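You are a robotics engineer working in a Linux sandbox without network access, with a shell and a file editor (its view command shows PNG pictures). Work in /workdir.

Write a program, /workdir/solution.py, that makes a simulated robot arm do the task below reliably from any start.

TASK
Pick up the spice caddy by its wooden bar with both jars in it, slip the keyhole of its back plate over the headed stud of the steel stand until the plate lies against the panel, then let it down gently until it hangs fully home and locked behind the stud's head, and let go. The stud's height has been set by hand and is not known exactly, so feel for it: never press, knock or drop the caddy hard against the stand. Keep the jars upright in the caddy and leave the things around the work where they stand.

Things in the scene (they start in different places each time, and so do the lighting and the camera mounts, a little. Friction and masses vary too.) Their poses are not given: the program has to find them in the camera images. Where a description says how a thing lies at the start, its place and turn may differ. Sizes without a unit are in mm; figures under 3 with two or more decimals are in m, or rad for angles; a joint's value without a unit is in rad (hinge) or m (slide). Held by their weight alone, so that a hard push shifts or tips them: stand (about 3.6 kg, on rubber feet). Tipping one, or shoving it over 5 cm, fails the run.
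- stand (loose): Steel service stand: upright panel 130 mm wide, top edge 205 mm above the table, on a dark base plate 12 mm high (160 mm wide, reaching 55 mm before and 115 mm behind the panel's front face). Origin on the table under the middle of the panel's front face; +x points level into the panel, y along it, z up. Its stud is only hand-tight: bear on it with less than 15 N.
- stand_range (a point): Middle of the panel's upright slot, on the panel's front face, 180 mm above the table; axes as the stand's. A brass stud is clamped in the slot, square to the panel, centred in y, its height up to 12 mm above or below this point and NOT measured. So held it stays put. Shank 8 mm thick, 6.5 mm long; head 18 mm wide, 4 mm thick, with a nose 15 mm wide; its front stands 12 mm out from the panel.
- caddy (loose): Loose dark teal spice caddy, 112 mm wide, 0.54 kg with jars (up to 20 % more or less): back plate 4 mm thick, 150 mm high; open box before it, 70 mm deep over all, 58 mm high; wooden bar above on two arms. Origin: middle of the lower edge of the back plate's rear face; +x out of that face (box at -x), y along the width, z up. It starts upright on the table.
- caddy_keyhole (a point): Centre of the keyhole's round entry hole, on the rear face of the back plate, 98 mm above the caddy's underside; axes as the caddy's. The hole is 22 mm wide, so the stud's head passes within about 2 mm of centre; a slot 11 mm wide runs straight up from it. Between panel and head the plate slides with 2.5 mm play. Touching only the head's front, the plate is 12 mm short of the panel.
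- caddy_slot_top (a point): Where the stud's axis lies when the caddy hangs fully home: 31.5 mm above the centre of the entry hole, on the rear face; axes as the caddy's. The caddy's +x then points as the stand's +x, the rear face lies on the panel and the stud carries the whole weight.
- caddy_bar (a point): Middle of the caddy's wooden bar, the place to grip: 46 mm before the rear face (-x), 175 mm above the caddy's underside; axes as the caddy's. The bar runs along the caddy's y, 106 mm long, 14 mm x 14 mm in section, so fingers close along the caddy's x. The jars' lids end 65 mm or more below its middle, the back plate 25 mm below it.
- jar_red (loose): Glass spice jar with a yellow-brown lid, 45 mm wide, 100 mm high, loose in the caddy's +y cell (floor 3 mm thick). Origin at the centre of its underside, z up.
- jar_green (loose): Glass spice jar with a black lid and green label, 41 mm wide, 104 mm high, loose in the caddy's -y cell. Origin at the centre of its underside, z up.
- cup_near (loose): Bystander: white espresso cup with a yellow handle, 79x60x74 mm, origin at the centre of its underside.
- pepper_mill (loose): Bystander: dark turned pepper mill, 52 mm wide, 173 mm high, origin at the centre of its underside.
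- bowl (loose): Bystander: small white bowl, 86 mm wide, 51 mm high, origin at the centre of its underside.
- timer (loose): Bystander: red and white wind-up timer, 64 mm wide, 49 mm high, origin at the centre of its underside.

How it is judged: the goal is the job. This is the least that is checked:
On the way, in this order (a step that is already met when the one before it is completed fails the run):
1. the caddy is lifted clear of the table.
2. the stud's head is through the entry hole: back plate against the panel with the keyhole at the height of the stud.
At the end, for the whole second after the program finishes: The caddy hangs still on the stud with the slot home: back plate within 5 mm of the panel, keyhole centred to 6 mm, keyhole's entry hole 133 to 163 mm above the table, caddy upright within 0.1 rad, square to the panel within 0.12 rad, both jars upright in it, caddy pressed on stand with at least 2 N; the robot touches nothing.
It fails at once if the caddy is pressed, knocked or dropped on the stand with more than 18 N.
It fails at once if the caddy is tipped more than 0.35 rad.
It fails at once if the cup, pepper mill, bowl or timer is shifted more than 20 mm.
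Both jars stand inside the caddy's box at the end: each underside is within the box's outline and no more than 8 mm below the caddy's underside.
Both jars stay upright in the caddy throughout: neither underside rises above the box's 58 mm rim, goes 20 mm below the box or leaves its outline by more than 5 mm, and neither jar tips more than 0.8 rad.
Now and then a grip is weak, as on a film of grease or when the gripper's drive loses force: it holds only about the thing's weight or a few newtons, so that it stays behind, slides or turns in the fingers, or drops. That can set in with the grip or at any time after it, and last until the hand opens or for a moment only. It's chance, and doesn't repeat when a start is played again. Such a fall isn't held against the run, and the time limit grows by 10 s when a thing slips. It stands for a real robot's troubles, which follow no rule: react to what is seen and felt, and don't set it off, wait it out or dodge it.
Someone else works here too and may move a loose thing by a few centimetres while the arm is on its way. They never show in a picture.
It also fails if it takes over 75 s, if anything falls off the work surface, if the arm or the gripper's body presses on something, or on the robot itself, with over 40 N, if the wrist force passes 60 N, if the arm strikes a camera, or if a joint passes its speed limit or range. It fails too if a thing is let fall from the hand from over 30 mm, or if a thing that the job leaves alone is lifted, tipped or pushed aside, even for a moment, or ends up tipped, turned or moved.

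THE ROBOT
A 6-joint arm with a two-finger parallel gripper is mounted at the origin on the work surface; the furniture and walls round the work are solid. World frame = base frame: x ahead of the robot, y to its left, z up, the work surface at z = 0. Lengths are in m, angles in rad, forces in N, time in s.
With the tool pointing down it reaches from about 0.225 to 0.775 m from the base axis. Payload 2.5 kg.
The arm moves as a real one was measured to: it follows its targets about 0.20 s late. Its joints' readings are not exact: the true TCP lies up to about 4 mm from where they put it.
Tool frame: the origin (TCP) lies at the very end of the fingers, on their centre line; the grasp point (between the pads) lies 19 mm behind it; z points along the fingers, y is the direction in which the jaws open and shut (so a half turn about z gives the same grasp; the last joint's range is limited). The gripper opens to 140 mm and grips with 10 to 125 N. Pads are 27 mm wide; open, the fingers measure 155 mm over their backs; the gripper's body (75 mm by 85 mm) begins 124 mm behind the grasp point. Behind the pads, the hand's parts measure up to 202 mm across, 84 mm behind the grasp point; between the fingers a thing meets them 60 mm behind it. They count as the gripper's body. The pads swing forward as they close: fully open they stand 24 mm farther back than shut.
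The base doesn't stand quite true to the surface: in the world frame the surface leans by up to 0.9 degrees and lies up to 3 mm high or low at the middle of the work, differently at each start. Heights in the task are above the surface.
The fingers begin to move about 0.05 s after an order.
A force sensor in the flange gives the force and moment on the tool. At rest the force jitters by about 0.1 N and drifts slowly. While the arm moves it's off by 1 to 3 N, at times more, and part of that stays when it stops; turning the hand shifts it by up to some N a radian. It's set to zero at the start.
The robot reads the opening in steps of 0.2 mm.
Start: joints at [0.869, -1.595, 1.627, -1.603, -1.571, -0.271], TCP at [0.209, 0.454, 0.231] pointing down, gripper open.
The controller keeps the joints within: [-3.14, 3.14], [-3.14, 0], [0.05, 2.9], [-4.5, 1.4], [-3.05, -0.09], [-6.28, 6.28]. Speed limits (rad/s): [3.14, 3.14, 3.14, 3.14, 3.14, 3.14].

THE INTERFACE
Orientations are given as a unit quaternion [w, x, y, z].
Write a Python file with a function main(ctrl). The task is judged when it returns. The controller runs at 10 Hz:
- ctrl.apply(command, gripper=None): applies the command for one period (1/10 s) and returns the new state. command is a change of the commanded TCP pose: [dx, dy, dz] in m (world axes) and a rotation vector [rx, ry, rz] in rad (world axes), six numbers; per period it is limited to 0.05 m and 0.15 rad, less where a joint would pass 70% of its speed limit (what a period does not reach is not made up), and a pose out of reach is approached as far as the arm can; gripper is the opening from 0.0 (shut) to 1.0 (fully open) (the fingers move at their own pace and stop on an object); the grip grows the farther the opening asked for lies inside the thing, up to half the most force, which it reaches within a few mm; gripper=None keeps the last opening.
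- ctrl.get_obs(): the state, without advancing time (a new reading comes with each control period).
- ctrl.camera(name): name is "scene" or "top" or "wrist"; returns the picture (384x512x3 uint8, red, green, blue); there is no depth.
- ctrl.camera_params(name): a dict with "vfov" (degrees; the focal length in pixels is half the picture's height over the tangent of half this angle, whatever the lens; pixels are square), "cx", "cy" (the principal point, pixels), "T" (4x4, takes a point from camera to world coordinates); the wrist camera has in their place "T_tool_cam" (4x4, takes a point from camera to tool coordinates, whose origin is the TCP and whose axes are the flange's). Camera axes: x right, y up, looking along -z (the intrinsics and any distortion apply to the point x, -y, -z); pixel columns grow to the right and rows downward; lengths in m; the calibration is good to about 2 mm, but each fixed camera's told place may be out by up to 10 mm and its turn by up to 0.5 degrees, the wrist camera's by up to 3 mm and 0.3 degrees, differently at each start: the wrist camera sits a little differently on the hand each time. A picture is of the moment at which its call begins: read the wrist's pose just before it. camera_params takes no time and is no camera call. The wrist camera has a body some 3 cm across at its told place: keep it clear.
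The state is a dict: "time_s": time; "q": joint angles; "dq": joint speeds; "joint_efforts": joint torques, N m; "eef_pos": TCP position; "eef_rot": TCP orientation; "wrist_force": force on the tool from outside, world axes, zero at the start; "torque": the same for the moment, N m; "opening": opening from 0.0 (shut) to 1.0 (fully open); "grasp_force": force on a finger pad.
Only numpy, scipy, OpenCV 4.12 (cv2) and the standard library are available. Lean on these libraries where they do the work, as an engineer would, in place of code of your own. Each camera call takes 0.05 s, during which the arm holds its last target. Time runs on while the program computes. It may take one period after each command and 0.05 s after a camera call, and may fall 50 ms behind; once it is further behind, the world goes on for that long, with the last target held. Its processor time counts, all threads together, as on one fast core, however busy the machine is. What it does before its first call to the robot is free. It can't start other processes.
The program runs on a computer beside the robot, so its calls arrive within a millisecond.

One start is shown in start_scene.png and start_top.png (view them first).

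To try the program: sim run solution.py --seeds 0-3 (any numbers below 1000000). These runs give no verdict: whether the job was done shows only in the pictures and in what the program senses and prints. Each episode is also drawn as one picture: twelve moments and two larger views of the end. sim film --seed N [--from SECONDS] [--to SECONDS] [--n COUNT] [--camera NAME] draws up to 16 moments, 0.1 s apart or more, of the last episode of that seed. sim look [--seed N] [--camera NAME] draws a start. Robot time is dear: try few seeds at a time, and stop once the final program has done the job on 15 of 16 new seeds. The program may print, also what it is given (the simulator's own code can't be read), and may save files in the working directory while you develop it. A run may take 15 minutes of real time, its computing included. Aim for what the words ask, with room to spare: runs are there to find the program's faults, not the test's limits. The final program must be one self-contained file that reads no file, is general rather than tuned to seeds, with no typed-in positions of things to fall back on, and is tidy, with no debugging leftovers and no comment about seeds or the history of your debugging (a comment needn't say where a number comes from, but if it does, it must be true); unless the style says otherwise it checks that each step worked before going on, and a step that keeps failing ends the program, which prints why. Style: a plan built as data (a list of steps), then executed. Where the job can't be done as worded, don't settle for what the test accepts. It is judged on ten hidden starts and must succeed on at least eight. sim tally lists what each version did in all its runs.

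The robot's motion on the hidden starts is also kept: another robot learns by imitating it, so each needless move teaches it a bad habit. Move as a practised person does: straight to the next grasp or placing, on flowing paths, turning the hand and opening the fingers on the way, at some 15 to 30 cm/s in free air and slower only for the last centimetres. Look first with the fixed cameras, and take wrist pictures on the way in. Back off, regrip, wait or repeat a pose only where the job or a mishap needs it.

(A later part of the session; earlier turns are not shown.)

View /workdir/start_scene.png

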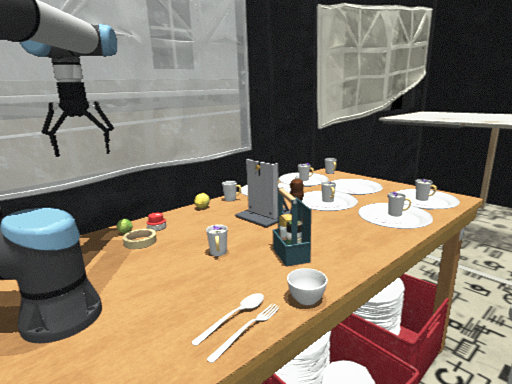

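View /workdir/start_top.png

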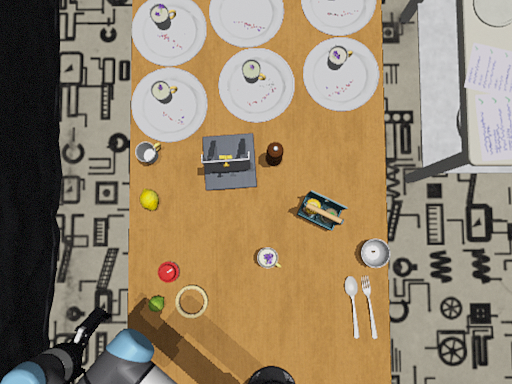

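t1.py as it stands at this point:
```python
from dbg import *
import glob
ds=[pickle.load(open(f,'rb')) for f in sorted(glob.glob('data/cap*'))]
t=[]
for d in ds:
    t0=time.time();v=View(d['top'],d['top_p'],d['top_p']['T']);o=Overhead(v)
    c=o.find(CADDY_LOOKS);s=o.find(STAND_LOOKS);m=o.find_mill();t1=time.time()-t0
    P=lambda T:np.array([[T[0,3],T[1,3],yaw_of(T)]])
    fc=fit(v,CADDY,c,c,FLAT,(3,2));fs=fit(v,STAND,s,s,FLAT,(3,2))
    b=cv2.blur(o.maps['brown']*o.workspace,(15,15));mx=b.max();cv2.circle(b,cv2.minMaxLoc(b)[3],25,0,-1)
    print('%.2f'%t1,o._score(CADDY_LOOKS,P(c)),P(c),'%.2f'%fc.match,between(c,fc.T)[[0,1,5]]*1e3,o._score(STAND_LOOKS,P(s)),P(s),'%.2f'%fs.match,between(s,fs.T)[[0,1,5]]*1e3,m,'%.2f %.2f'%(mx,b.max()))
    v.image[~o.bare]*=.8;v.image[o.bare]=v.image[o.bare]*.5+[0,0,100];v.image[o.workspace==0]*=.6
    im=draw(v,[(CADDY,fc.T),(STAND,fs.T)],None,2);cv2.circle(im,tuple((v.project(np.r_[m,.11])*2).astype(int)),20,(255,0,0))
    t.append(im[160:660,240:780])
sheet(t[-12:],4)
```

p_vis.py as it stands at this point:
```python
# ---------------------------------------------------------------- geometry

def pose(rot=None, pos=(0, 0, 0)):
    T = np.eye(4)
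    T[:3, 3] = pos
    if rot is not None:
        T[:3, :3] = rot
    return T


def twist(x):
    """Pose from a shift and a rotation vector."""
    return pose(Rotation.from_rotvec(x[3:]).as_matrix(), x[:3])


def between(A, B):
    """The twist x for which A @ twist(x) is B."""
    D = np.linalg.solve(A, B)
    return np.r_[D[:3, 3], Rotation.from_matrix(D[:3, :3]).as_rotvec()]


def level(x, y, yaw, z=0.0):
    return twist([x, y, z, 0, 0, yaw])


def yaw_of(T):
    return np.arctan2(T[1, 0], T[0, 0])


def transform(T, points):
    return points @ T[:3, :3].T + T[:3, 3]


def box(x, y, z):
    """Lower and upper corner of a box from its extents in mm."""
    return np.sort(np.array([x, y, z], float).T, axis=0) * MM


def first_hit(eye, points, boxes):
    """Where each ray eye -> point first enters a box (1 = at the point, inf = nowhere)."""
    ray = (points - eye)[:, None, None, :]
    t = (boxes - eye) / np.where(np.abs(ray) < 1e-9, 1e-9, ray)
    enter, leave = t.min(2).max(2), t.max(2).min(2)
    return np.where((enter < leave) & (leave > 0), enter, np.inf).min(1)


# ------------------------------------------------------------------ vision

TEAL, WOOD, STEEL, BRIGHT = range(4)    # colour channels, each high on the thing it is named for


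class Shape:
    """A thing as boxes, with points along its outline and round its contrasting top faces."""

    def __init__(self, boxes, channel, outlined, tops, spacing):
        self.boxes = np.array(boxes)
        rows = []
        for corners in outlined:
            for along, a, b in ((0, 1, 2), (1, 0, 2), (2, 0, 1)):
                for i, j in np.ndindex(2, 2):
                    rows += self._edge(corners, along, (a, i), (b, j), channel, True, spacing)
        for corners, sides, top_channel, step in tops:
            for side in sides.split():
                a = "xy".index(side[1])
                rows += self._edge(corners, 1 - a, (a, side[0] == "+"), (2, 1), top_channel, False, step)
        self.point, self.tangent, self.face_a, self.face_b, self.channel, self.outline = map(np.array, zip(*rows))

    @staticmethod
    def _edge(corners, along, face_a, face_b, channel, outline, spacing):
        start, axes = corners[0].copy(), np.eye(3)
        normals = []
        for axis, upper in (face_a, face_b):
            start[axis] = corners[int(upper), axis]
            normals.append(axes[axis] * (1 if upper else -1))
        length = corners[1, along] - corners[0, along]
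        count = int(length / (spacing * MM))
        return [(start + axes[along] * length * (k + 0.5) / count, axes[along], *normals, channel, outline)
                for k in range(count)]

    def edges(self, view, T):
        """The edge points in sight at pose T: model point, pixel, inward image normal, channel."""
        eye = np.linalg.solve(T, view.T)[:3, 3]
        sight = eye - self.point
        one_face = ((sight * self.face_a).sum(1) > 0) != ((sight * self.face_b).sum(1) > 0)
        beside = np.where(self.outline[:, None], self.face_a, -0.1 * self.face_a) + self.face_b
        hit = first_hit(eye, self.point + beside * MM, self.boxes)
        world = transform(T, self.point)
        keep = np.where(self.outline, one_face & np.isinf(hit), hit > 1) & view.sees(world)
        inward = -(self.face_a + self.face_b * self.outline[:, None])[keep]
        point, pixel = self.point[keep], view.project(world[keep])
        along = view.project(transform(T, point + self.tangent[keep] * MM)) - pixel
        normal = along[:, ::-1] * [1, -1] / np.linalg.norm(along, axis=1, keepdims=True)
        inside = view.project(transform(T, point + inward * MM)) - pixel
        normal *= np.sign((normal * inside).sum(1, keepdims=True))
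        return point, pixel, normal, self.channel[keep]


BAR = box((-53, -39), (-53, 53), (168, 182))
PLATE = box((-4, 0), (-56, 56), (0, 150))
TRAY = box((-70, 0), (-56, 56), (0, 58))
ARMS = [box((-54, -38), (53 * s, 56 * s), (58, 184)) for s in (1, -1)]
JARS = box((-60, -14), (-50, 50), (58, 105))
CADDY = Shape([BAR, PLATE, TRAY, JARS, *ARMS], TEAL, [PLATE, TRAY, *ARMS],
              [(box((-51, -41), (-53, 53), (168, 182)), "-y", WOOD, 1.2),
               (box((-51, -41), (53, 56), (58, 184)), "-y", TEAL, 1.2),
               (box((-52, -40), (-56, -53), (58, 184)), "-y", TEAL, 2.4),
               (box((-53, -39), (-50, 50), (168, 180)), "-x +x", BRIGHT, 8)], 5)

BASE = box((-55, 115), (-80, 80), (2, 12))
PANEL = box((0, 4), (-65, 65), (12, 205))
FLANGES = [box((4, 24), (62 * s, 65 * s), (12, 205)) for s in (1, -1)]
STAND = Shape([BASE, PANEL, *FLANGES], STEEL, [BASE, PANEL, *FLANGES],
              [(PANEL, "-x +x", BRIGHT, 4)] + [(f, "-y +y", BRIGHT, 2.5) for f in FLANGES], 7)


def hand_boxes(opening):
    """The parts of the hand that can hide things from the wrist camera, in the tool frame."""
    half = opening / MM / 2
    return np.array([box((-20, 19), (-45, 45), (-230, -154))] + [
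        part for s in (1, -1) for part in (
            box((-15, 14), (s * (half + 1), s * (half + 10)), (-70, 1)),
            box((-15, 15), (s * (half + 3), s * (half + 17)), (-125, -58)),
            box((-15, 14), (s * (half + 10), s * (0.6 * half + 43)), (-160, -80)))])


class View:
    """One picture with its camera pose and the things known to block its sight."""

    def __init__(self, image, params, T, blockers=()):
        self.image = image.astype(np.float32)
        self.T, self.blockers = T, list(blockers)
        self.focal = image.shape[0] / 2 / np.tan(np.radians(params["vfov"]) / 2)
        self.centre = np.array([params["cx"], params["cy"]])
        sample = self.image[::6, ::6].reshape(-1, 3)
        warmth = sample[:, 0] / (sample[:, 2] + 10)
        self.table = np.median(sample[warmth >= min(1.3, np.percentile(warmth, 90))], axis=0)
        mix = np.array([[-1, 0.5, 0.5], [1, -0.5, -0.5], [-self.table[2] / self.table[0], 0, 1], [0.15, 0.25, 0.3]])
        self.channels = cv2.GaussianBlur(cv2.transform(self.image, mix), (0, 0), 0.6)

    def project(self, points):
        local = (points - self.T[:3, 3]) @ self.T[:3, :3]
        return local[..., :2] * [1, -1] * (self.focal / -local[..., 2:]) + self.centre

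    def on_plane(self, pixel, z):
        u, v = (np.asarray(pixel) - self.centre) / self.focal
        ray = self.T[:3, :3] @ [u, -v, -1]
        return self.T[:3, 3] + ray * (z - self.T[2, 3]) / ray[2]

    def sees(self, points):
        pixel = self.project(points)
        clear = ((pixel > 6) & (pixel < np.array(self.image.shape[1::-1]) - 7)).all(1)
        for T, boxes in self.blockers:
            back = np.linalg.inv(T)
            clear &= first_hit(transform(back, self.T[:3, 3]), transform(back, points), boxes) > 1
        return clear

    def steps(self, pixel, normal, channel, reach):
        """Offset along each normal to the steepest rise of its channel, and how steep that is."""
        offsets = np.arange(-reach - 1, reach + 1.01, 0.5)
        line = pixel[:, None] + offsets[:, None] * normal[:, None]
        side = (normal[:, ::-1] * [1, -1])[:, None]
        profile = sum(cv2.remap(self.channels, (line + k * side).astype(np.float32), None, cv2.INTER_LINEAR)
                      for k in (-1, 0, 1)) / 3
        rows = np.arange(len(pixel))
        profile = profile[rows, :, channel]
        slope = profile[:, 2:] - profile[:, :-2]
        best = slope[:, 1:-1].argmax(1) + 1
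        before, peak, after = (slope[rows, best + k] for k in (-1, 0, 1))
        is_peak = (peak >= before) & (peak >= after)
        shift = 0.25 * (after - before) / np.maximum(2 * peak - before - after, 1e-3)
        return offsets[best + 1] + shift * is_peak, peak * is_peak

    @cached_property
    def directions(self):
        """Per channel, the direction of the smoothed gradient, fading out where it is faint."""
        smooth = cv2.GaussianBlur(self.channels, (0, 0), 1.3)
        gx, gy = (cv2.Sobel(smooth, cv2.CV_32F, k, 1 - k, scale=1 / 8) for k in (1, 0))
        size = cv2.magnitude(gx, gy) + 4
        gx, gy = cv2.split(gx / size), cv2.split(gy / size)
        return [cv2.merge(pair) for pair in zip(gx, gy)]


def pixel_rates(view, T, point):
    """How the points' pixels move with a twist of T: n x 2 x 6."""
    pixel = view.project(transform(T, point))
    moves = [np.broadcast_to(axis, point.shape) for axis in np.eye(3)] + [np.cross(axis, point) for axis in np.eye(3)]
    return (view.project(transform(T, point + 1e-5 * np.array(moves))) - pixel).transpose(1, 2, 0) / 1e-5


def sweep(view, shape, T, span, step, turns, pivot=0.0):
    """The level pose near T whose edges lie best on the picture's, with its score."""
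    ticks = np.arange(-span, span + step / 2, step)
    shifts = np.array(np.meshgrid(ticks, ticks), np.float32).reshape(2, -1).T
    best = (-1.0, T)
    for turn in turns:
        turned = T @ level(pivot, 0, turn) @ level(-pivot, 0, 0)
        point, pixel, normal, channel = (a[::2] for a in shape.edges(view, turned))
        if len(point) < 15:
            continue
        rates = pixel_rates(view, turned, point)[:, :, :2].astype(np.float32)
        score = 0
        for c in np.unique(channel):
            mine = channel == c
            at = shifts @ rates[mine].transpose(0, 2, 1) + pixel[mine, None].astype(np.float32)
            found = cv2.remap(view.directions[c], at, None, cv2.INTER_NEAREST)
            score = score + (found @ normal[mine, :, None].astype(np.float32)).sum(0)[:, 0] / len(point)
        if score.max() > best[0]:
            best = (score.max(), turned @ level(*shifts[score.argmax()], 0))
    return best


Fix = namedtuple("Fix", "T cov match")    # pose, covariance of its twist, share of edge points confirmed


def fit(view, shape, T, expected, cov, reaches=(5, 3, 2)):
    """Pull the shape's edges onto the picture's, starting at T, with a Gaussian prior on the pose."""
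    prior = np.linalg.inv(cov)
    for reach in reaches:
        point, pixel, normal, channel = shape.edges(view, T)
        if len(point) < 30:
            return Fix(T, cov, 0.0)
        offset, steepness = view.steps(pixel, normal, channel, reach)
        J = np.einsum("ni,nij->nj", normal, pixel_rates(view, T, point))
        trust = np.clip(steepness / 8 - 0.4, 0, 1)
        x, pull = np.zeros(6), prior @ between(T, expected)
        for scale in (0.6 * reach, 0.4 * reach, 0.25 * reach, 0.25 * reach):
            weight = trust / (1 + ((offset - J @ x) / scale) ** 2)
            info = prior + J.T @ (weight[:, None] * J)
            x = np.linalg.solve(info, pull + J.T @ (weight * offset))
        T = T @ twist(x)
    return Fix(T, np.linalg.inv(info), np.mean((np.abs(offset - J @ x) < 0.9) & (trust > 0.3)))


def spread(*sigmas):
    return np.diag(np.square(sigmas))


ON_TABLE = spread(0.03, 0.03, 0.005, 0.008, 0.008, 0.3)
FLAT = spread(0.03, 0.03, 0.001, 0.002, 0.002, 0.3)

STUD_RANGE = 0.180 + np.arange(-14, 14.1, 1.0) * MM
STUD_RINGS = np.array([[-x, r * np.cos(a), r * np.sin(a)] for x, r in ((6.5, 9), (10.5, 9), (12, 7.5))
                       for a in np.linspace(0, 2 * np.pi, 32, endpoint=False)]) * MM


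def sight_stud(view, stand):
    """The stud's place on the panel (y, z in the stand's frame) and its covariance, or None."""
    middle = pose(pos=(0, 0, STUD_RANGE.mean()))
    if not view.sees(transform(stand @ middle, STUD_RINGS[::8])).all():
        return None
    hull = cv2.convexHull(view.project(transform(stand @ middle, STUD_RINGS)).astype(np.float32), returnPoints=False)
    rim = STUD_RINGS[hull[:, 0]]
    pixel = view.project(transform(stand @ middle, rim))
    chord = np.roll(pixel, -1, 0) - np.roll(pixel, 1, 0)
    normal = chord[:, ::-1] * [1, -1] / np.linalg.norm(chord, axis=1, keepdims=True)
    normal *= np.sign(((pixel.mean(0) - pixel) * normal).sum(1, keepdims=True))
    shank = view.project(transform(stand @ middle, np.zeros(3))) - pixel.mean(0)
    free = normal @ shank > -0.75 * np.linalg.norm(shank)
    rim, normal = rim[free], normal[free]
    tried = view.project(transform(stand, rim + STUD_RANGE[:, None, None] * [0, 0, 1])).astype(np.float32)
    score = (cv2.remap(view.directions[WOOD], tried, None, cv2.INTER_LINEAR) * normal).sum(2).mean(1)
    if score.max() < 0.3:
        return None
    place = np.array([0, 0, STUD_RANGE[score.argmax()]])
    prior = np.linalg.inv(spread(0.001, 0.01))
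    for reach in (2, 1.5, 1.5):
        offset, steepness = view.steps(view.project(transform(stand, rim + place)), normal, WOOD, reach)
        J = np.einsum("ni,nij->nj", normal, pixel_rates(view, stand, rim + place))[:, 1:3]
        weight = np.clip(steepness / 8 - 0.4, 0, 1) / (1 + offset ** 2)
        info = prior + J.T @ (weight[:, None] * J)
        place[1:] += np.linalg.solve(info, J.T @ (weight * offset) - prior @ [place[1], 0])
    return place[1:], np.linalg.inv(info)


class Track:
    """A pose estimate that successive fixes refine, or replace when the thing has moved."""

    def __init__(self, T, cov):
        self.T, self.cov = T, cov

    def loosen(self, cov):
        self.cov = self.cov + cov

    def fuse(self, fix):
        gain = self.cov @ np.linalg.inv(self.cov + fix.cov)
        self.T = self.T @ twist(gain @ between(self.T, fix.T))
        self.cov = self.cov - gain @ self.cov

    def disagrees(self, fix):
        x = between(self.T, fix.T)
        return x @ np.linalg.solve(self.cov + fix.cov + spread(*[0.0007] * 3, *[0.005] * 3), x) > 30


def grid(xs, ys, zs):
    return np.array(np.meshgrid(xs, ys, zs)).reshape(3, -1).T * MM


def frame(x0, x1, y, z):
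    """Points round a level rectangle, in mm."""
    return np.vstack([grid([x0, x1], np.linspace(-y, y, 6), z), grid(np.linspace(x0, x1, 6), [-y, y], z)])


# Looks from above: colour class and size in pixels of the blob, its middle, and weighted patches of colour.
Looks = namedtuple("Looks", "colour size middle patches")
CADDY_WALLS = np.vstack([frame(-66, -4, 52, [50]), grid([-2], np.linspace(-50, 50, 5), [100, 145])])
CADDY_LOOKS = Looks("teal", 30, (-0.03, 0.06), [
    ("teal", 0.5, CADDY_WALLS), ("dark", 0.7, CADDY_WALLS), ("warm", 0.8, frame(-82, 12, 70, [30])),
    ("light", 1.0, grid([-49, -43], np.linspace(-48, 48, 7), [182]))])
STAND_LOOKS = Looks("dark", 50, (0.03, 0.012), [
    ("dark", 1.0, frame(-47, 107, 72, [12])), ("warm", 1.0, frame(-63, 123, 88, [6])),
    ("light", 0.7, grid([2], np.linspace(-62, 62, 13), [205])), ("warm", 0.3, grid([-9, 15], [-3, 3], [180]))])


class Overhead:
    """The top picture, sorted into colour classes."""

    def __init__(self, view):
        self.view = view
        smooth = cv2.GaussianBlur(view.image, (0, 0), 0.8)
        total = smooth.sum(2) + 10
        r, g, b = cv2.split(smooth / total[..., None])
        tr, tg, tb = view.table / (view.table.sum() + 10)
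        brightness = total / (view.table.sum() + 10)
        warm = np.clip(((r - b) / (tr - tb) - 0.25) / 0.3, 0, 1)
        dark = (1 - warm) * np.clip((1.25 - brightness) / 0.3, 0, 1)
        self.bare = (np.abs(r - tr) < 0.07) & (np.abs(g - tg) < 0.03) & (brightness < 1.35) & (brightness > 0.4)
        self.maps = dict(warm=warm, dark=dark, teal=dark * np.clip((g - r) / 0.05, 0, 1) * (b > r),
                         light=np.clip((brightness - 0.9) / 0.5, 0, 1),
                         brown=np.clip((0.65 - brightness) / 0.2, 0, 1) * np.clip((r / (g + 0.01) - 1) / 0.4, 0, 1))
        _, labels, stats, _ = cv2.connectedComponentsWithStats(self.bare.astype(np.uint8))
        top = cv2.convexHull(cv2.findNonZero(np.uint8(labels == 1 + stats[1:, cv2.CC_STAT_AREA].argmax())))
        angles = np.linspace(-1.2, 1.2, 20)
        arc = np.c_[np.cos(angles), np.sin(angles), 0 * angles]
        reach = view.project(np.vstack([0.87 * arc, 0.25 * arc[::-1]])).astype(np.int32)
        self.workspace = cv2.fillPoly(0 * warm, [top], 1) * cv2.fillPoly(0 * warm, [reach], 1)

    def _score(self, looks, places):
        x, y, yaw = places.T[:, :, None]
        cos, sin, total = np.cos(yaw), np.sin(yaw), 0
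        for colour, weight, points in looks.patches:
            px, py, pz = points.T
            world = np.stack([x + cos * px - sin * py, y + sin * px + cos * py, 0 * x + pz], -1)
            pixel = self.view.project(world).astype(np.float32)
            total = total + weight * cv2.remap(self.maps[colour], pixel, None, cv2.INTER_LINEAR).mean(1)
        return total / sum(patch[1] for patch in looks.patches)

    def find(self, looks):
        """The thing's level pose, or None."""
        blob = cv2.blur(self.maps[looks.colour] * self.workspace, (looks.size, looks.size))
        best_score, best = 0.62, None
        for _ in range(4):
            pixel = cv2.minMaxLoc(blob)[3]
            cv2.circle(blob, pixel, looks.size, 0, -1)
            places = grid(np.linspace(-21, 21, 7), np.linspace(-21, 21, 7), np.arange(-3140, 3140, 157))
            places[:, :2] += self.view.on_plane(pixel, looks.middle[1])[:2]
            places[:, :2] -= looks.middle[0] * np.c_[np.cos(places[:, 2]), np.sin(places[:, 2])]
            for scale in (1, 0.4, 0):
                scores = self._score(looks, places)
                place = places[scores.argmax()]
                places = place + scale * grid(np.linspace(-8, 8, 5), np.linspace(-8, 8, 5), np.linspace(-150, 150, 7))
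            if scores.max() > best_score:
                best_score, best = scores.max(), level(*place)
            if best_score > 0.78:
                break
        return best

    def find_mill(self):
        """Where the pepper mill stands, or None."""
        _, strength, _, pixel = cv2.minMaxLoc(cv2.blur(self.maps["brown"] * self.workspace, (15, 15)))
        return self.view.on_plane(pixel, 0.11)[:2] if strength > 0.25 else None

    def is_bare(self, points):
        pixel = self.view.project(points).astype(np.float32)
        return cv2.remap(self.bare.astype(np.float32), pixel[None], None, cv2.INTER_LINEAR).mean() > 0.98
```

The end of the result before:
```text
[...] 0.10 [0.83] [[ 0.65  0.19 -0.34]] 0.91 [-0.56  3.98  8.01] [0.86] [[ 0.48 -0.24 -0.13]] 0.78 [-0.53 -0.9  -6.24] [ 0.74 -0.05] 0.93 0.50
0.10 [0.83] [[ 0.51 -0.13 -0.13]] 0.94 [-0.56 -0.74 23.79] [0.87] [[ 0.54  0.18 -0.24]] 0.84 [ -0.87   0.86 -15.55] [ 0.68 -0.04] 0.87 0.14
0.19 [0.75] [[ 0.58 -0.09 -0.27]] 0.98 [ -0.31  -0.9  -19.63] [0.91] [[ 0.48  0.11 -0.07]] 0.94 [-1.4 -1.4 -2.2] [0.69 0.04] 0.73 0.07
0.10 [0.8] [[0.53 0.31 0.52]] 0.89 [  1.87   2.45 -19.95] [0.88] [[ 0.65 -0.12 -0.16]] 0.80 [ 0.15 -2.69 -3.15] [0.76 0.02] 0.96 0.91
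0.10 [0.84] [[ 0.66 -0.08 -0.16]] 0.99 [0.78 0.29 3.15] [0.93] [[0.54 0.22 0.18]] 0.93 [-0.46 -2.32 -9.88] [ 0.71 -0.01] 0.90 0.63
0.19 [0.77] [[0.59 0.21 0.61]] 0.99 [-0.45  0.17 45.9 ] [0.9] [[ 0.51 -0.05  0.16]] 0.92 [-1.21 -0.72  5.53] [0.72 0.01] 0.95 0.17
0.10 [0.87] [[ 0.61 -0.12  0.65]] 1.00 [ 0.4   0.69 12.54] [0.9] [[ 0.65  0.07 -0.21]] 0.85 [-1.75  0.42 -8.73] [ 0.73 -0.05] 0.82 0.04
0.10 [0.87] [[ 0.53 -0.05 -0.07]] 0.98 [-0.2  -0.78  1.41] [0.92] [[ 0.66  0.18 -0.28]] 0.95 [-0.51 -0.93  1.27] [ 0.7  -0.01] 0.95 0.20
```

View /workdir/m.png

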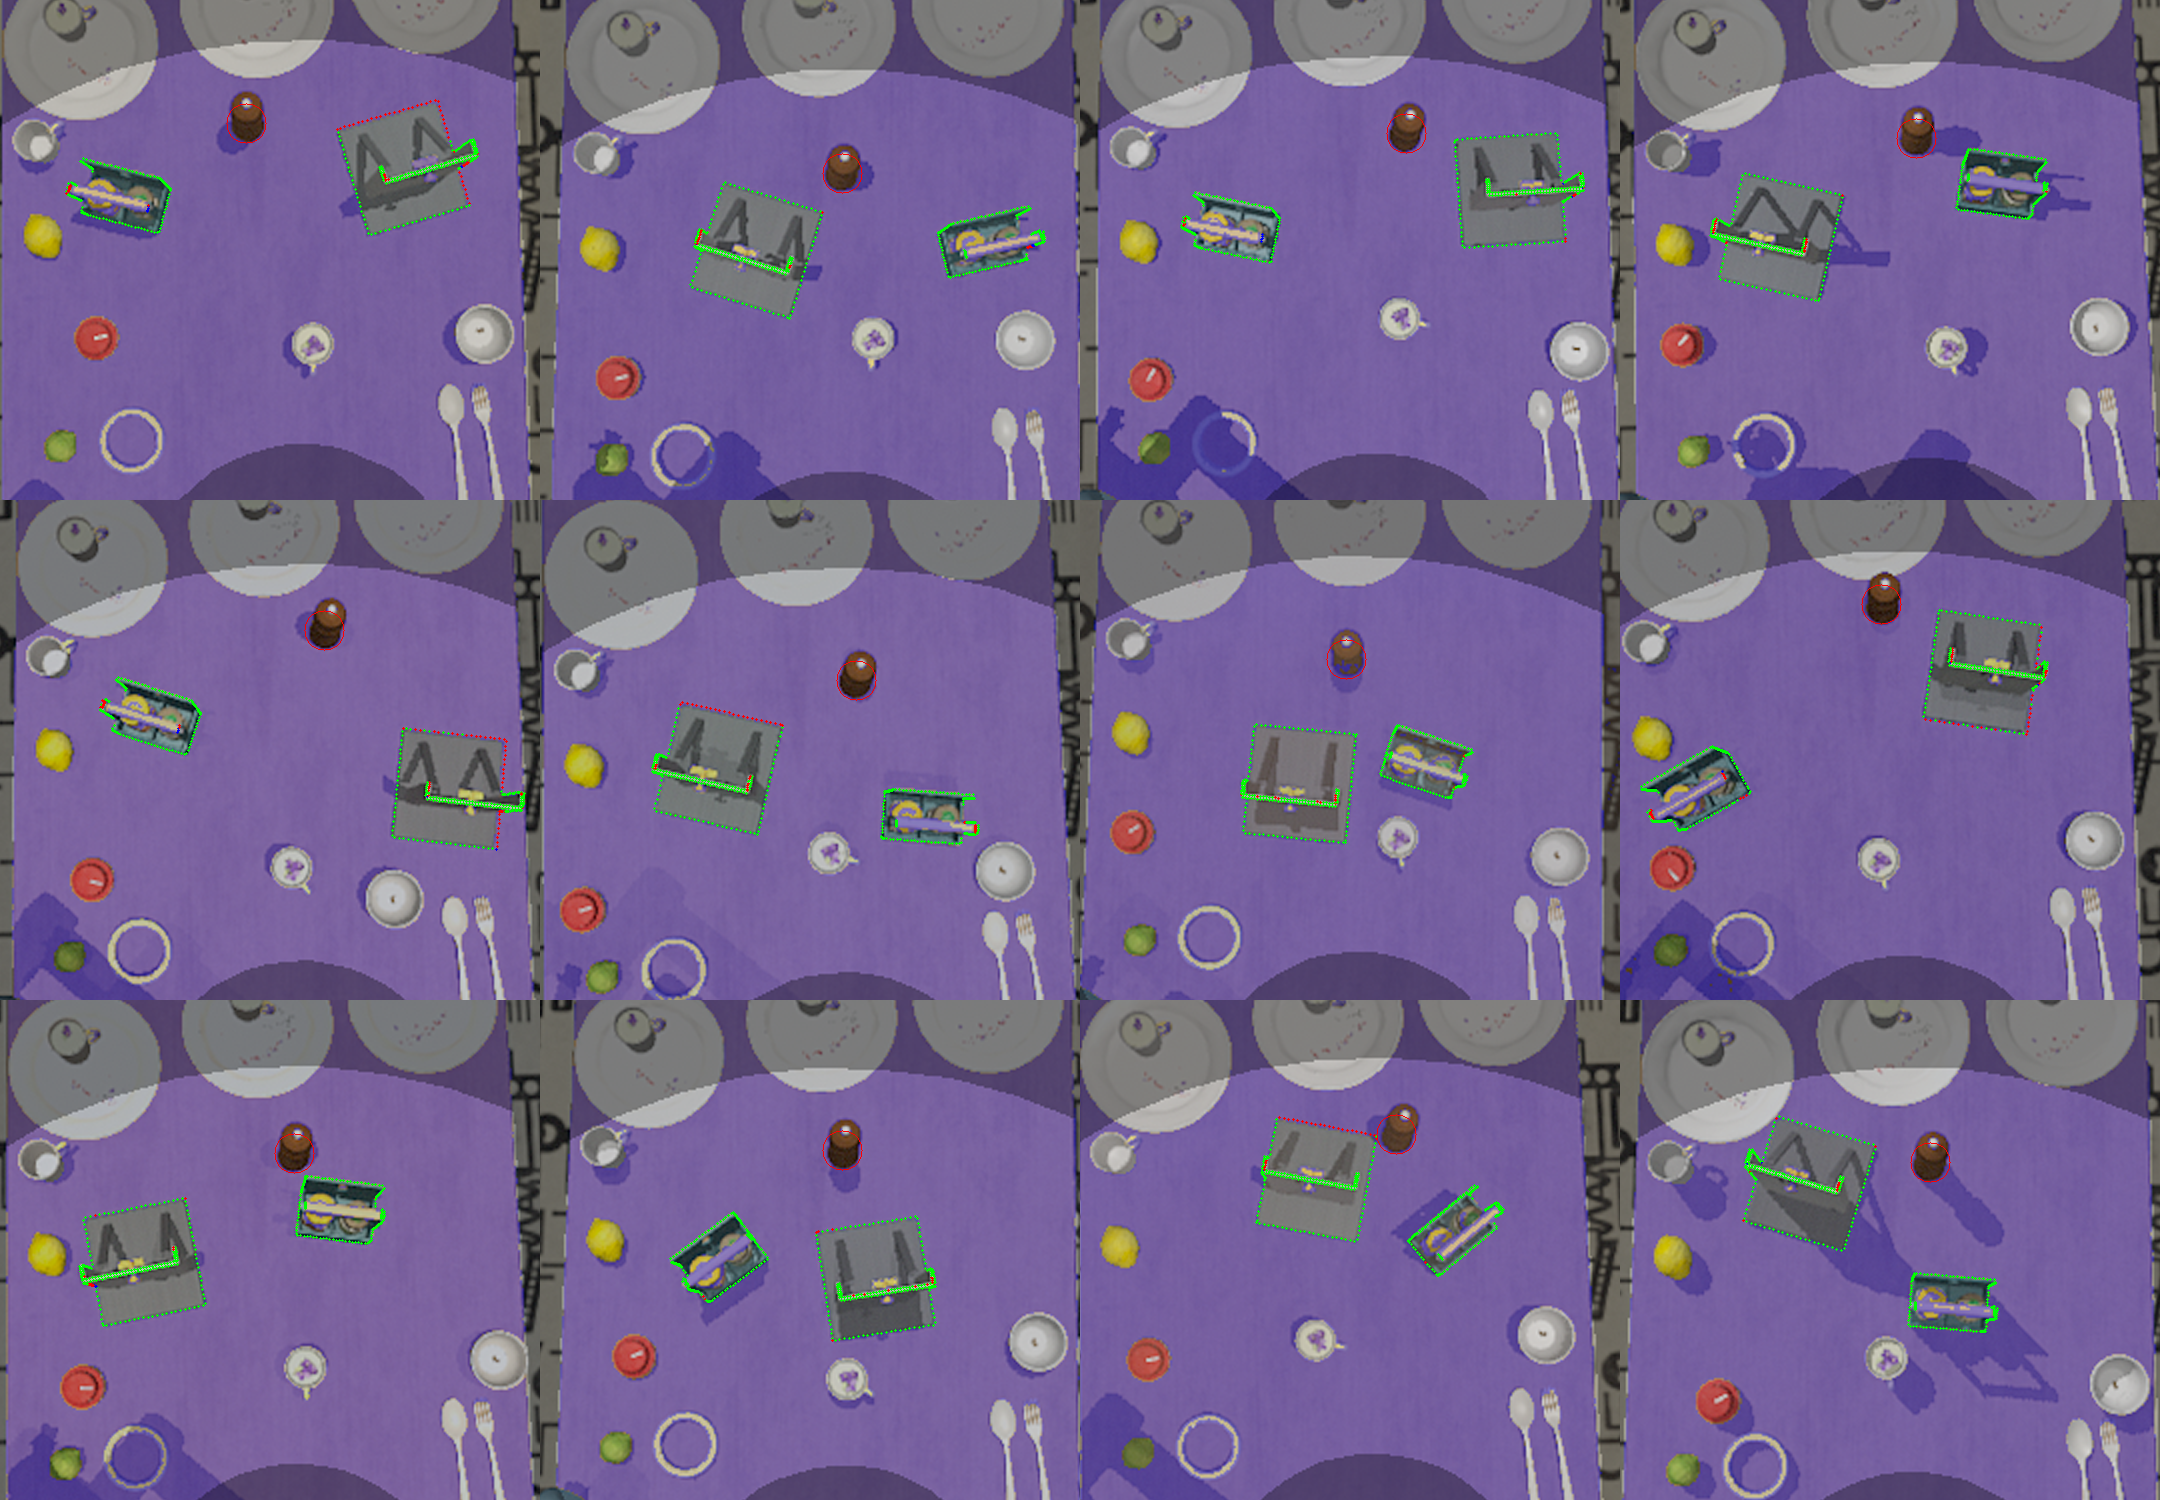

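```bash
cd /workdir; python3 - <<'E'
s=open('p_vis.py').read()
s=s.replace("np.clip((0.65 - brightness) / 0.2, 0, 1) * np.clip((r / (g + 0.01) - 1) / 0.4, 0, 1))","np.clip((0.7 - brightness) / 0.2, 0, 1) * np.clip((r / (g + 1e-6) - tr / tg) / 0.4, 0, 1))")
s=s.replace('''FLAT = spread(0.03, 0.03, 0.001, 0.002, 0.002, 0.3)
''','''LOOSE = spread(0.02, 0.02, 0.02, 0.05, 0.05, 0.1)
''')
open('p_vis.py','w').write(s)
E
cat > p_ctl.py <<'E'


# ------------------------------------------------------------------ motion

class Mishap(Exception):
    """A step did not work; `kind` selects where the plan resumes."""

    def __init__(self, kind, why):
        super().__init__(why)
        self.kind = kind


def shifted(T, x=0.0, y=0.0, z=0.0):
    """T moved along the world's axes."""
    return pose(pos=(x, y, z)) @ T


def apart(A, B):
    """Shift and rotation vector, in world axes, that take pose A to pose B."""
    return np.r_[B[:3, 3] - A[:3, 3], Rotation.from_matrix(B[:3, :3] @ A[:3, :3].T).as_rotvec()]


def moved(T, change):
    return pose(Rotation.from_rotvec(change[3:]).as_matrix() @ T[:3, :3], T[:3, 3] + change[:3])


def extent(change):
    """How far a change of pose moves things near the hand, in m."""
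    return np.linalg.norm(change[:3]) + 0.15 * np.linalg.norm(change[3:])


def rounded(corners, radii, count=120):
    """Evenly spaced points on a polyline whose corners are rounded off."""
    corners = np.array(corners)
    legs = np.maximum(np.linalg.norm(np.diff(corners, axis=0), axis=1), 1e-6)
    want = np.r_[0, radii, 0]
    share = np.minimum(1, legs / np.maximum(want[:-1] + want[1:], 1e-6)) / legs
    t = np.linspace(0, 1, 16)[:, None]
    line = [corners[:1]]
    for k, corner in enumerate(corners[1:-1], 1):
        before = (corners[k - 1] - corner) * want[k] * share[k - 1]
        after = (corners[k + 1] - corner) * want[k] * share[k]
        line.append(corner + before * (1 - t) ** 2 + after * t ** 2)
    line = np.vstack(line + [corners[-1:]])
    along = np.r_[0, np.cumsum(np.linalg.norm(np.diff(line, axis=0), axis=1))]
    return np.stack([np.interp(np.linspace(0, along[-1], count), along, axis) for axis in line.T], 1)


def turned_share(count, turn):
    """How much of the hand's turn is done along a path, for a turn between two shares of its length."""
    u = np.clip((np.linspace(0, 1, count) - turn[0]) / (turn[1] - turn[0]), 0, 1)
    return u * u * (3 - 2 * u)


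class Path:
    """A timed path of the hand, eased at its ends, in its bends and over its last centimetres."""

    def __init__(self, start, points, goal, speed, turn=(0, 1), end_speed=0.0, accel=0.7):
        self.start, self.points, self.goal = start, points, goal
        self.turn = turned_share(len(points), turn)[:, None] * apart(start, goal)[3:]
        steps = np.diff(points, axis=0)
        ds = max(np.linalg.norm(steps, axis=1).mean(), 1e-6)
        self.left = ds * np.arange(len(points))[::-1]
        bend = np.r_[0, np.linalg.norm(np.diff(steps, axis=0), axis=1) / ds ** 2, 0]
        spin = np.linalg.norm(np.gradient(self.turn, axis=0), axis=1) / ds
        v = np.min([np.sqrt(accel / (bend + 1e-6)), 0.9 / (spin + 1e-6), 0.04 + 3 * self.left], axis=0).clip(0, speed)
        v[0], v[-1] = 0, end_speed
        gaps = np.abs(self.left[:, None] - self.left)
        v = np.sqrt((v ** 2 + 2 * accel * gaps).min(1))
        self.times = np.r_[0, np.cumsum(2 * ds / (v[1:] + v[:-1]))]

    def at(self, time):
        change = np.c_[self.points - self.points[0], self.turn]
        return moved(self.start, np.array([np.interp(time, self.times, column) for column in change.T]))

    def time_with(self, left):
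        """The time at which this much of the path is left."""
        return np.interp(left, self.left[::-1], self.times[::-1])


class Arm:
    def __init__(self, ctrl):
        self.ctrl = ctrl
        self._read(ctrl.get_obs())
        self.target = self.tcp

    def _read(self, state):
        self.tcp = pose(Rotation.from_quat(state["eef_rot"], scalar_first=True).as_matrix(), state["eef_pos"])
        self.time, self.force = state["time_s"], np.array(state["wrist_force"])
        self.opening, self.squeeze = state["opening"] * FULL_OPENING, state["grasp_force"]

    def send(self, target=None, opening=None):
        """Head for a pose for one period."""
        change = np.zeros(6) if target is None else apart(self.target, target)
        change /= max(1, np.linalg.norm(change[:3]) / 0.048, np.linalg.norm(change[3:]) / 0.14)
        self.target = moved(self.target, change)
        self._read(self.ctrl.apply(change, None if opening is None else opening / FULL_OPENING))

    def top_view(self):
        params = self.ctrl.camera_params("top")
        return View(self.ctrl.camera("top"), params, np.array(params["T"]))

    def wrist_view(self):
        params = self.ctrl.camera_params("wrist")
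        return View(self.ctrl.camera("wrist"), params, self.tcp @ params["T_tool_cam"],
                    [(self.tcp, hand_boxes(self.opening))])

    def follow(self, path, opening=None, watch=None, aim=None, gate=0.0):
        """Run along a path; watch(seconds left) is called each period.

        aim() gives the goal as now known and whether it is confirmed.  The path is drawn over to
        it on the way, and the last `gate` metres are not entered until that is done.
        """
        clock, correction, slew = 0.0, np.zeros(6), 0.15
        gate_time, deadline = path.time_with(gate), self.time + path.times[-1] + 4
        dt, pending = PERIOD, 0.0
        while clock < path.times[-1] or pending > 0.5 * MM:
            advance = dt
            if aim:
                goal, confirmed = aim()
                error = apart(moved(path.goal, correction), goal)
                part = min(0.6 if clock < path.times[-1] - 2 * dt else 1, slew * dt / (extent(error) + 1e-9))
                correction = apart(path.goal, moved(moved(path.goal, correction), part * error))
                pending = extent(error) * (1 - part)
                if not confirmed or pending > 4 * MM:
                    advance *= np.clip((gate_time - clock) / (pending / slew + 3 * dt), 0, 1)
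            clock += advance
            before = self.time
            self.send(moved(path.at(clock), correction), opening)
            dt = np.clip(self.time - before, PERIOD, 0.16)
            if self.time > deadline:
                raise Mishap("unseen", "the wrist camera could not confirm the goal")
            if watch:
                watch(path.times[-1] - clock)


# ----------------------------------------------------------------- the job

GRIP = pose([[0, 1, 0], [1, 0, 0], [0, 0, -1]], (-0.046, 0, 0.175 - 0.019))    # the TCP in the caddy's frame
KEYHOLE_HEIGHT = 0.098
SLOT_LENGTH = 0.0315
STUD_LENGTH = 0.012
OPEN = 0.060                # clears the bar, and keeps the fingers off the back plate
TRAVEL_HEIGHT = 0.265       # of the empty fingers' tips: above the stand
CARRY_HEIGHT = 0.105        # of the caddy's underside: above cup, bowl and timer
VIEW_GAP = 0.110            # plate to panel, where the caddy swings in line with the stud
FEEL_GAP = 0.018            # plate to panel, where the arm starts to feel its way
SAG = 0.5 * MM              # of the arm under the caddy's weight
FOOTPRINT = grid(np.linspace(-85, 15, 11), np.linspace(-70, 70, 15), [0])
STAND_UPRIGHTS = np.vstack([grid([-12], [0], [0]), frame(0, 90, 65, [0])])


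def clearance(places, yaws, obstacles):
    """Level distance from the caddy, for each place of its bar and its turn, to the nearest obstacle point."""
    dx, dy = (obstacles[:, :2] - places[:, None, :2]).transpose(2, 0, 1)
    cos, sin = np.cos(yaws)[:, None], np.sin(yaws)[:, None]
    ahead = np.abs(cos * dx + sin * dy - 0.011) - 0.035
    aside = np.abs(cos * dy - sin * dx) - 0.056
    return (np.hypot(ahead.clip(0), aside.clip(0)) + np.maximum(ahead, aside).clip(None, 0)).min(1)


class Job:
    """What is known about the work, and the steps that do it."""

    def __init__(self, ctrl):
        self.arm = Arm(ctrl)
        self.overhead = self.mill = None
        self.caddy = self.stand = None      # Tracks in the world
        self.held = None                    # Track of the caddy in the tool frame
        self.stud = None                    # (height on the panel, its variance)
        self.seen = {}                      # shape -> (time, TCP pose) of its last wrist fix
        self.last_picture = -np.inf
        self.trail = []                     # poses of the caddy while carried
        self.empty_force = self.free_force = None
        self.keyhole = None                 # where the keyhole is sent, in the stand's frame

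    # ---- seeing

    def _picture(self, interval):
        if self.arm.time - self.last_picture < interval - 0.01:
            return None
        self.last_picture = self.arm.time
        return self.arm.wrist_view()

    def _track(self, view, shape, track, pivot=0.0, span=0.06, turn=0.35):
        """Refine a standing thing's pose, searching round its place if it is not there."""
        if len(shape.edges(view, track.T)[0]) < 70:
            return False
        fix = fit(view, shape, track.T, track.T, LOOSE) if shape in self.seen else None
        if fix is None or fix.match < 0.65 or track.disagrees(fix):
            upright = level(*track.T[:2, 3], yaw_of(track.T), track.T[2, 3])
            score, T = sweep(view, shape, upright, span, 0.004, np.arange(-turn, turn + 0.01, 0.087), pivot)
            found = fit(view, shape, T, T, ON_TABLE)
            fix = found if fix is None or found.match > fix.match else fix
            if fix.match < 0.65:
                if fix.match > 0:
                    self.seen.pop(shape, None)
                return False
        if shape in self.seen:
            drift = 0.004 * extent(apart(self.seen[shape], self.arm.tcp)) + 0.0001
            track.loosen(spread(drift, drift, drift, drift, drift, drift))
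        if shape not in self.seen or track.disagrees(fix):
            track.T, track.cov = fix.T, fix.cov
        else:
            track.fuse(fix)
        self.seen[shape] = self.arm.tcp
        return True

    def _track_stud(self, view):
        sighting = sight_stud(view, self.stand.T)
        if sighting is not None and abs(sighting[0][0]) < 2 * MM:
            height, variance = self.stud
            gain = variance / (variance + sighting[1][1, 1])
            self.stud = (height + gain * (sighting[0][1] - height), variance * (1 - gain))

    def _track_held(self, view):
        """Refine the caddy's pose in the hand; raises if it has shifted there."""
        T = self.arm.tcp @ self.held.T
        fix = fit(view, CADDY, T, T, LOOSE, (4, 2))
        view.blockers.append((T, CADDY.boxes))
        fix = fix._replace(T=np.linalg.solve(self.arm.tcp, fix.T))
        self.held.loosen(spread(*[0.0001] * 3, *[0.0007] * 3))
        if fix.match < 0.35 or (fix.match > 0.6 and self.held.disagrees(fix)):
            if fix.match > 0.6:
                self.held = Track(fix.T, fix.cov)
            raise Mishap("slip", "the caddy shifted in the fingers")
        if fix.match > 0.75:
            self.held.fuse(fix)

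    # ---- feeling

    def _check_grip(self):
        if self.arm.opening < 5 * MM:
            raise Mishap("lost", "the bar left the fingers")
        if self.arm.squeeze < 25:
            raise Mishap("slip", "the grip lost its force")

    def _hand_for(self, keyhole):
        """The target that puts the keyhole at a point of the stand's frame, with the plate parallel to the panel."""
        caddy = self.stand.T @ pose(pos=np.subtract(keyhole, (0, 0, KEYHOLE_HEIGHT)))
        return shifted(caddy @ np.linalg.inv(self.held.T), z=SAG)

    def _feel(self, step):
        """Move the keyhole by a step; returns the contact force and the keyhole's place, in the stand's frame."""
        self.keyhole = self.keyhole + step
        self.arm.send(self._hand_for(self.keyhole))
        self._check_grip()
        place = transform(np.linalg.solve(self.stand.T, self.arm.tcp @ self.held.T), np.array([0, 0, KEYHOLE_HEIGHT]))
        return (self.arm.force - self.free_force) @ self.stand.T[:3, :3], place

    # ---- steps

    def survey(self):
        """Find the caddy, the stand and the pepper mill from above."""
        self.overhead = Overhead(self.arm.top_view())
        caddy, stand = self.overhead.find(CADDY_LOOKS), self.overhead.find(STAND_LOOKS)
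        if caddy is None or stand is None:
            self.arm.send()
            raise Mishap("unseen", f"the {'caddy' if caddy is None else 'stand'} is not in the top picture")
        self.caddy, self.stand = Track(caddy, ON_TABLE), Track(stand, ON_TABLE)
        self.mill = self.overhead.find_mill()
        self.stud = (STUD_RANGE.mean(), 0.01 ** 2)
        self.seen.clear()

    def reach(self):
        """Swing over the bar and down round it, guided by the wrist camera."""
        arm, goal = self.arm, self.caddy.T @ GRIP
        start, end = arm.target[:3, 3], goal[:3, 3]
        above = np.r_[end[:2], TRAVEL_HEIGHT + 0.02]
        if np.linalg.norm((end - start)[:2]) > 0.15:
            corners, radii = [start, np.r_[(0.7 * start + 0.3 * end)[:2], above[2]], above, end], [0.1, 0.07]
        else:
            corners, radii = [start, np.r_[end[:2], max(start[2], end[2] + 0.06)], end], [0.03]

        def watch(left):
            if arm.force[2] - free > 12:
                raise Mishap("unseen", "the fingers met something on the way down")
            if 0.25 < left < 2 and (view := self._picture(0.25)):
                self._track(view, CADDY, self.caddy, pivot=-0.035)

        free = arm.force[2]
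        arm.follow(Path(arm.target, rounded(corners, radii), goal, 0.30, turn=(0, 0.75)), OPEN, watch,
                   lambda: (self.caddy.T @ GRIP, CADDY in self.seen), gate=0.045)
        for _ in range(5):
            if extent(apart(arm.tcp, arm.target)) < 5 * MM:
                break
            arm.send()

    def grip(self):
        """Close on the bar, and see how the caddy sits in the hand."""
        arm = self.arm
        self.empty_force = arm.force
        for _ in range(8):
            arm.send(opening=0.0)
            if arm.squeeze > 40:
                break
        if not 8 * MM < arm.opening < 18 * MM or arm.squeeze < 25:
            raise Mishap("lost", "the fingers did not close firmly on the bar")
        self.held = Track(np.linalg.solve(arm.tcp, self.caddy.T), self.caddy.cov)
        self.held.loosen(spread(0.005, 0.002, 0.001, 0.01, 0.02, 0.04))
        self.trail = [self.caddy.T]
        self.seen.pop(STAND, None)

    def _route(self, goal):
        """The shortest of a fan of carrying paths that keeps well clear of the stand and the mill."""
        start, end = self.arm.target[:3, 3], goal[:3, 3]
        height = max(CARRY_HEIGHT + GRIP[2, 3], end[2] + 0.01)
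        lifted = np.r_[start[:2], height]
        entry = np.r_[(end - (VIEW_GAP - FEEL_GAP) * self.stand.T[:3, 0])[:2], height]
        obstacles = transform(self.stand.T, STAND_UPRIGHTS)[:, :2]
        if self.mill is not None:
            angles = np.linspace(0, 2 * np.pi, 8, endpoint=False)
            obstacles = np.vstack([obstacles, self.mill + 0.026 * np.c_[np.cos(angles), np.sin(angles)]])
        yaw, turn = yaw_of(self.caddy.T), apart(self.arm.target, goal)[5]
        routes = [rounded([start, lifted, entry, end], [0.06, 0.045])]
        for share in (0.0, 0.25, 0.5, 0.75):
            for back in (0.03, 0.06, 0.10, 0.15, 0.20):
                via = lifted + share * (entry - lifted) - back * np.r_[self.stand.T[:2, 0], 0]
                if np.linalg.norm(via[:2]) > 0.28:
                    routes.append(rounded([start, lifted, via, entry, end], [0.06, 0.08, 0.045]))

        def cost(points):
            room = clearance(points, yaw + turn * turned_share(len(points), CARRY_TURN), obstacles)
            wanted = np.minimum(0.06, np.minimum(room[0], room[-1] + 0.5 * np.linalg.norm(points - end, axis=1)))
            return np.linalg.norm(np.diff(points, axis=0), axis=1).sum() + 8 * (wanted - room).max()

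        return min(routes, key=cost)

    def carry(self):
        """Lift the caddy and bring its keyhole before the stud."""
        arm = self.arm

        def aim():
            return self._hand_for((-FEEL_GAP, 0, self.stud[0])), STAND in self.seen

        def watch(left):
            self.caddy = Track(arm.tcp @ self.held.T, LOOSE)
            self._check_grip()
            self.trail.append(self.caddy.T)
            if left > 0.15 and (view := self._picture(0.15 if 0.3 < left < 1.5 else 0.35)):
                self._track_held(view)
                if self._track(view, STAND, self.stand):
                    self._track_stud(view)

        goal = aim()[0]
        path = Path(arm.target, self._route(goal), goal, 0.25, CARRY_TURN, end_speed=0.01, accel=0.5)
        arm.follow(path, None, watch, aim, gate=0.04)

    def thread(self):
        """Feel forward until the plate lies on the panel, sliding over the stud's head if that is in the way."""
        arm = self.arm
        self.keyhole = np.array([-FEEL_GAP, 0, self.stud[0]])
        forces = []
        for _ in range(2):
            self.free_force = arm.force
            self._feel([0.8 * MM, 0, 0])
            forces.append(arm.force)
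        self.free_force = np.mean(forces, axis=0)
        force, place = np.zeros(3), self.keyhole
        search = [np.array(spot) * MM + self.keyhole[1:] for spot in SEARCH]
        pressed, blocked_at = 0, None
        for _ in range(220):
            press = -force[0]
            step = np.r_[np.clip((PRESS - press) * 0.3 * MM, -2 * MM, 1.0 * MM), give(force[1:])]
            if blocked_at is not None and place[0] < blocked_at + 1.2 * MM:
                if not search:
                    break
                ahead = search[0] - self.keyhole[1:]
                step[1:] = ahead * min(1, 0.8 * MM / np.linalg.norm(ahead))
                if np.linalg.norm(ahead) <= 0.8 * MM:
                    search.pop(0)
            force, place = self._feel(step)
            pressed = pressed + 1 if -force[0] > 0.6 * PRESS else 0
            if np.linalg.norm(force) > 10 or place[0] > 8 * MM:
                break
            if pressed >= 2 and place[0] > -3.5 * MM:
                return
            if pressed and pressed % 6 == 0 and (blocked_at is None or place[0] > blocked_at + 1.2 * MM):
                blocked_at = place[0]
        raise Mishap("missed", "the stud's head did not pass through the keyhole")

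    def lower(self):
        """Let the caddy down until the stud takes its weight."""
        top = self.keyhole[2]
        step = np.array([-1.2 * MM, 0, -1 * MM])
        for _ in range(70):
            force, place = self._feel(step)
            drop = top - self.keyhole[2]
            if force[2] > 3:
                if top - place[2] > SLOT_LENGTH - 5 * MM:
                    return
                raise Mishap("jammed", f"the caddy stopped {(top - place[2]) / MM:.0f} mm down the slot")
            if drop > SLOT_LENGTH + 8 * MM:
                raise Mishap("missed", "the stud never took the caddy's weight")
            speed = np.interp(drop / MM, [7, 10, 20, 26], [1.2, 3, 3, 0.7]) * MM
            step = np.r_[give(force[:2]), -min(speed, (4.5 - force[2]) * 0.3 * speed)]
        raise Mishap("jammed", "the caddy did not slide down the slot")

    def release(self):
        """Let go, rise clear, and see that the caddy hangs home."""
        arm = self.arm
        arm.send(opening=0.04)
        arm.send()
        self._rise(0.07, 0.04)
        hung = self.stand.T @ pose(pos=(0, 0, self.stud[0] - KEYHOLE_HEIGHT - SLOT_LENGTH))
        fix = fit(arm.wrist_view(), CADDY, hung, hung, LOOSE)
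        print("hung", fix.match, between(hung, fix.T) * 1e3)

    def _rise(self, height, opening):
        goal = shifted(self.arm.target, z=height)
        self.arm.follow(Path(self.arm.target, rounded([self.arm.target[:3, 3], goal[:3, 3]], []), goal, 0.2), opening)


CARRY_TURN = (0.15, 0.8)
PRESS = 3.0
SEARCH = [(0, 5), (0, -5), (3.5, -5), (3.5, 5), (-3.5, 5), (-3.5, -5), (0, -12), (0, 12)]


def give(force):
    """A small step that yields to a sideways force."""
    return np.clip((force - np.clip(force, -0.7, 0.7)) * 0.2 * MM, -0.6 * MM, 0.6 * MM)


def main(ctrl):
    job = Job(ctrl)
    for step in (Job.survey, Job.reach, Job.grip, Job.carry, Job.thread, Job.lower, Job.release):
        try:
            step(job)
            print(step.__name__, round(job.arm.time, 2))
        except Mishap as m:
            print("stop", step.__name__, m)
            return
E
cat > p_dev.py <<'E'


import pickle as _p, time as _t, traceback as _tb
_main=main
class _Proxy:
    def __init__(s,c): s.c=c;s.log=[];s.shots=[];s.o=c.get_obs()
    def get_obs(s): return s.c.get_obs()
    def camera_params(s,n): return s.c.camera_params(n)
    def camera(s,n):
        im=s.c.camera(n);s.shots.append((n,s.o,im,_step()));return im
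    def apply(s,a,g=None):
        s.o=s.c.apply(a,g);j=_J[0] if _J else None
        s.log.append((s.o,np.array(a),g,_step(),None if j is None else dict(key=j.keyhole,stand=j.stand and j.stand.T,held=j.held and j.held.T,caddy=j.caddy and j.caddy.T,stud=j.stud,free=j.free_force,target=j.arm.target)));return s.o
import sys as _s
def _step():
    f=_s._getframe();n=''
    while f:
        if isinstance(f.f_locals.get('self'),Job) and not f.f_code.co_name.startswith('_'): n=f.f_code.co_name
        f=f.f_back
    return n
_J=[]
_i=Job.__init__
def _init(s,c): _i(s,c);_J.append(s)
Job.__init__=_init
def main(ctrl):
    p=_Proxy(ctrl)
    try: _main(p)
    except Exception: print(_tb.format_exc())
    j=_J[0];name='data/run_%d.pkl'%(_t.time()*1000%1e9)
    _p.dump(dict(log=p.log,shots=p.shots,wp=ctrl.camera_params('wrist'),tp=ctrl.camera_params('top')),open(name,'wb'));print(name)
E
cat > build.sh <<'E'
cat p_head.py p_vis.py p_ctl.py > solution.py; cp solution.py vis.py; cat solution.py p_dev.py $1 > dev.py
E
sh build.sh; sed -i 's/fc=fit.*/fc=Fix(c,0,0);fs=Fix(s,0,0)/' t1.py; python3 t1.py | awk '{print $(NF-1),$NF}' | tr '\n' ';'; sim run dev.py --seeds 0-1
```

```text
0.82 0.08;0.71 0.13;0.74 0.16;0.80 0.38;0.89 0.17;0.85 0.19;0.33 0.12;0.92 0.22;0.89 0.22;0.88 0.17;0.47 0.04;0.80 0.28;seed 0: ran (14.75 s)
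  peaks (forces smoothed over 0.04 s; joint_speed as a share of its limit): {'wrist_N': 6.83, 'joint_speed': 0.37}
  printed:
    survey 0.0
    reach 3.8
    grip 4.1
    carry 7.6
    thread 10.1
    lower 12.4
    hung 0.9044585987261147 [ -2.03844358  -0.19501518   0.81036215  -0.65527753 -15.65824466
      -7.87093371]
    release 13.4
    data/run_215920458.pkl
seed 1: ran (14.0 s)
  peaks (forces smoothed over 0.04 s; joint_speed as a share of its limit): {'wrist_N': 7.68, 'joint_speed': 0.34}
  printed:
    survey 0.0
    reach 2.8
    grip 3.1
    carry 6.75
    thread 9.25
    lower 11.65
    hung 0.675 [ -2.13975975  -1.16160186  -0.63596697  -5.14805633 -13.08863271
     -11.00342793]
    release 12.65
    data/run_215917245.pkl
seed 0 drawn, picture: /workdir/pics/film_16_0.png
seed 1 drawn, picture: /workdir/pics/film_16_1.png
2 run
```

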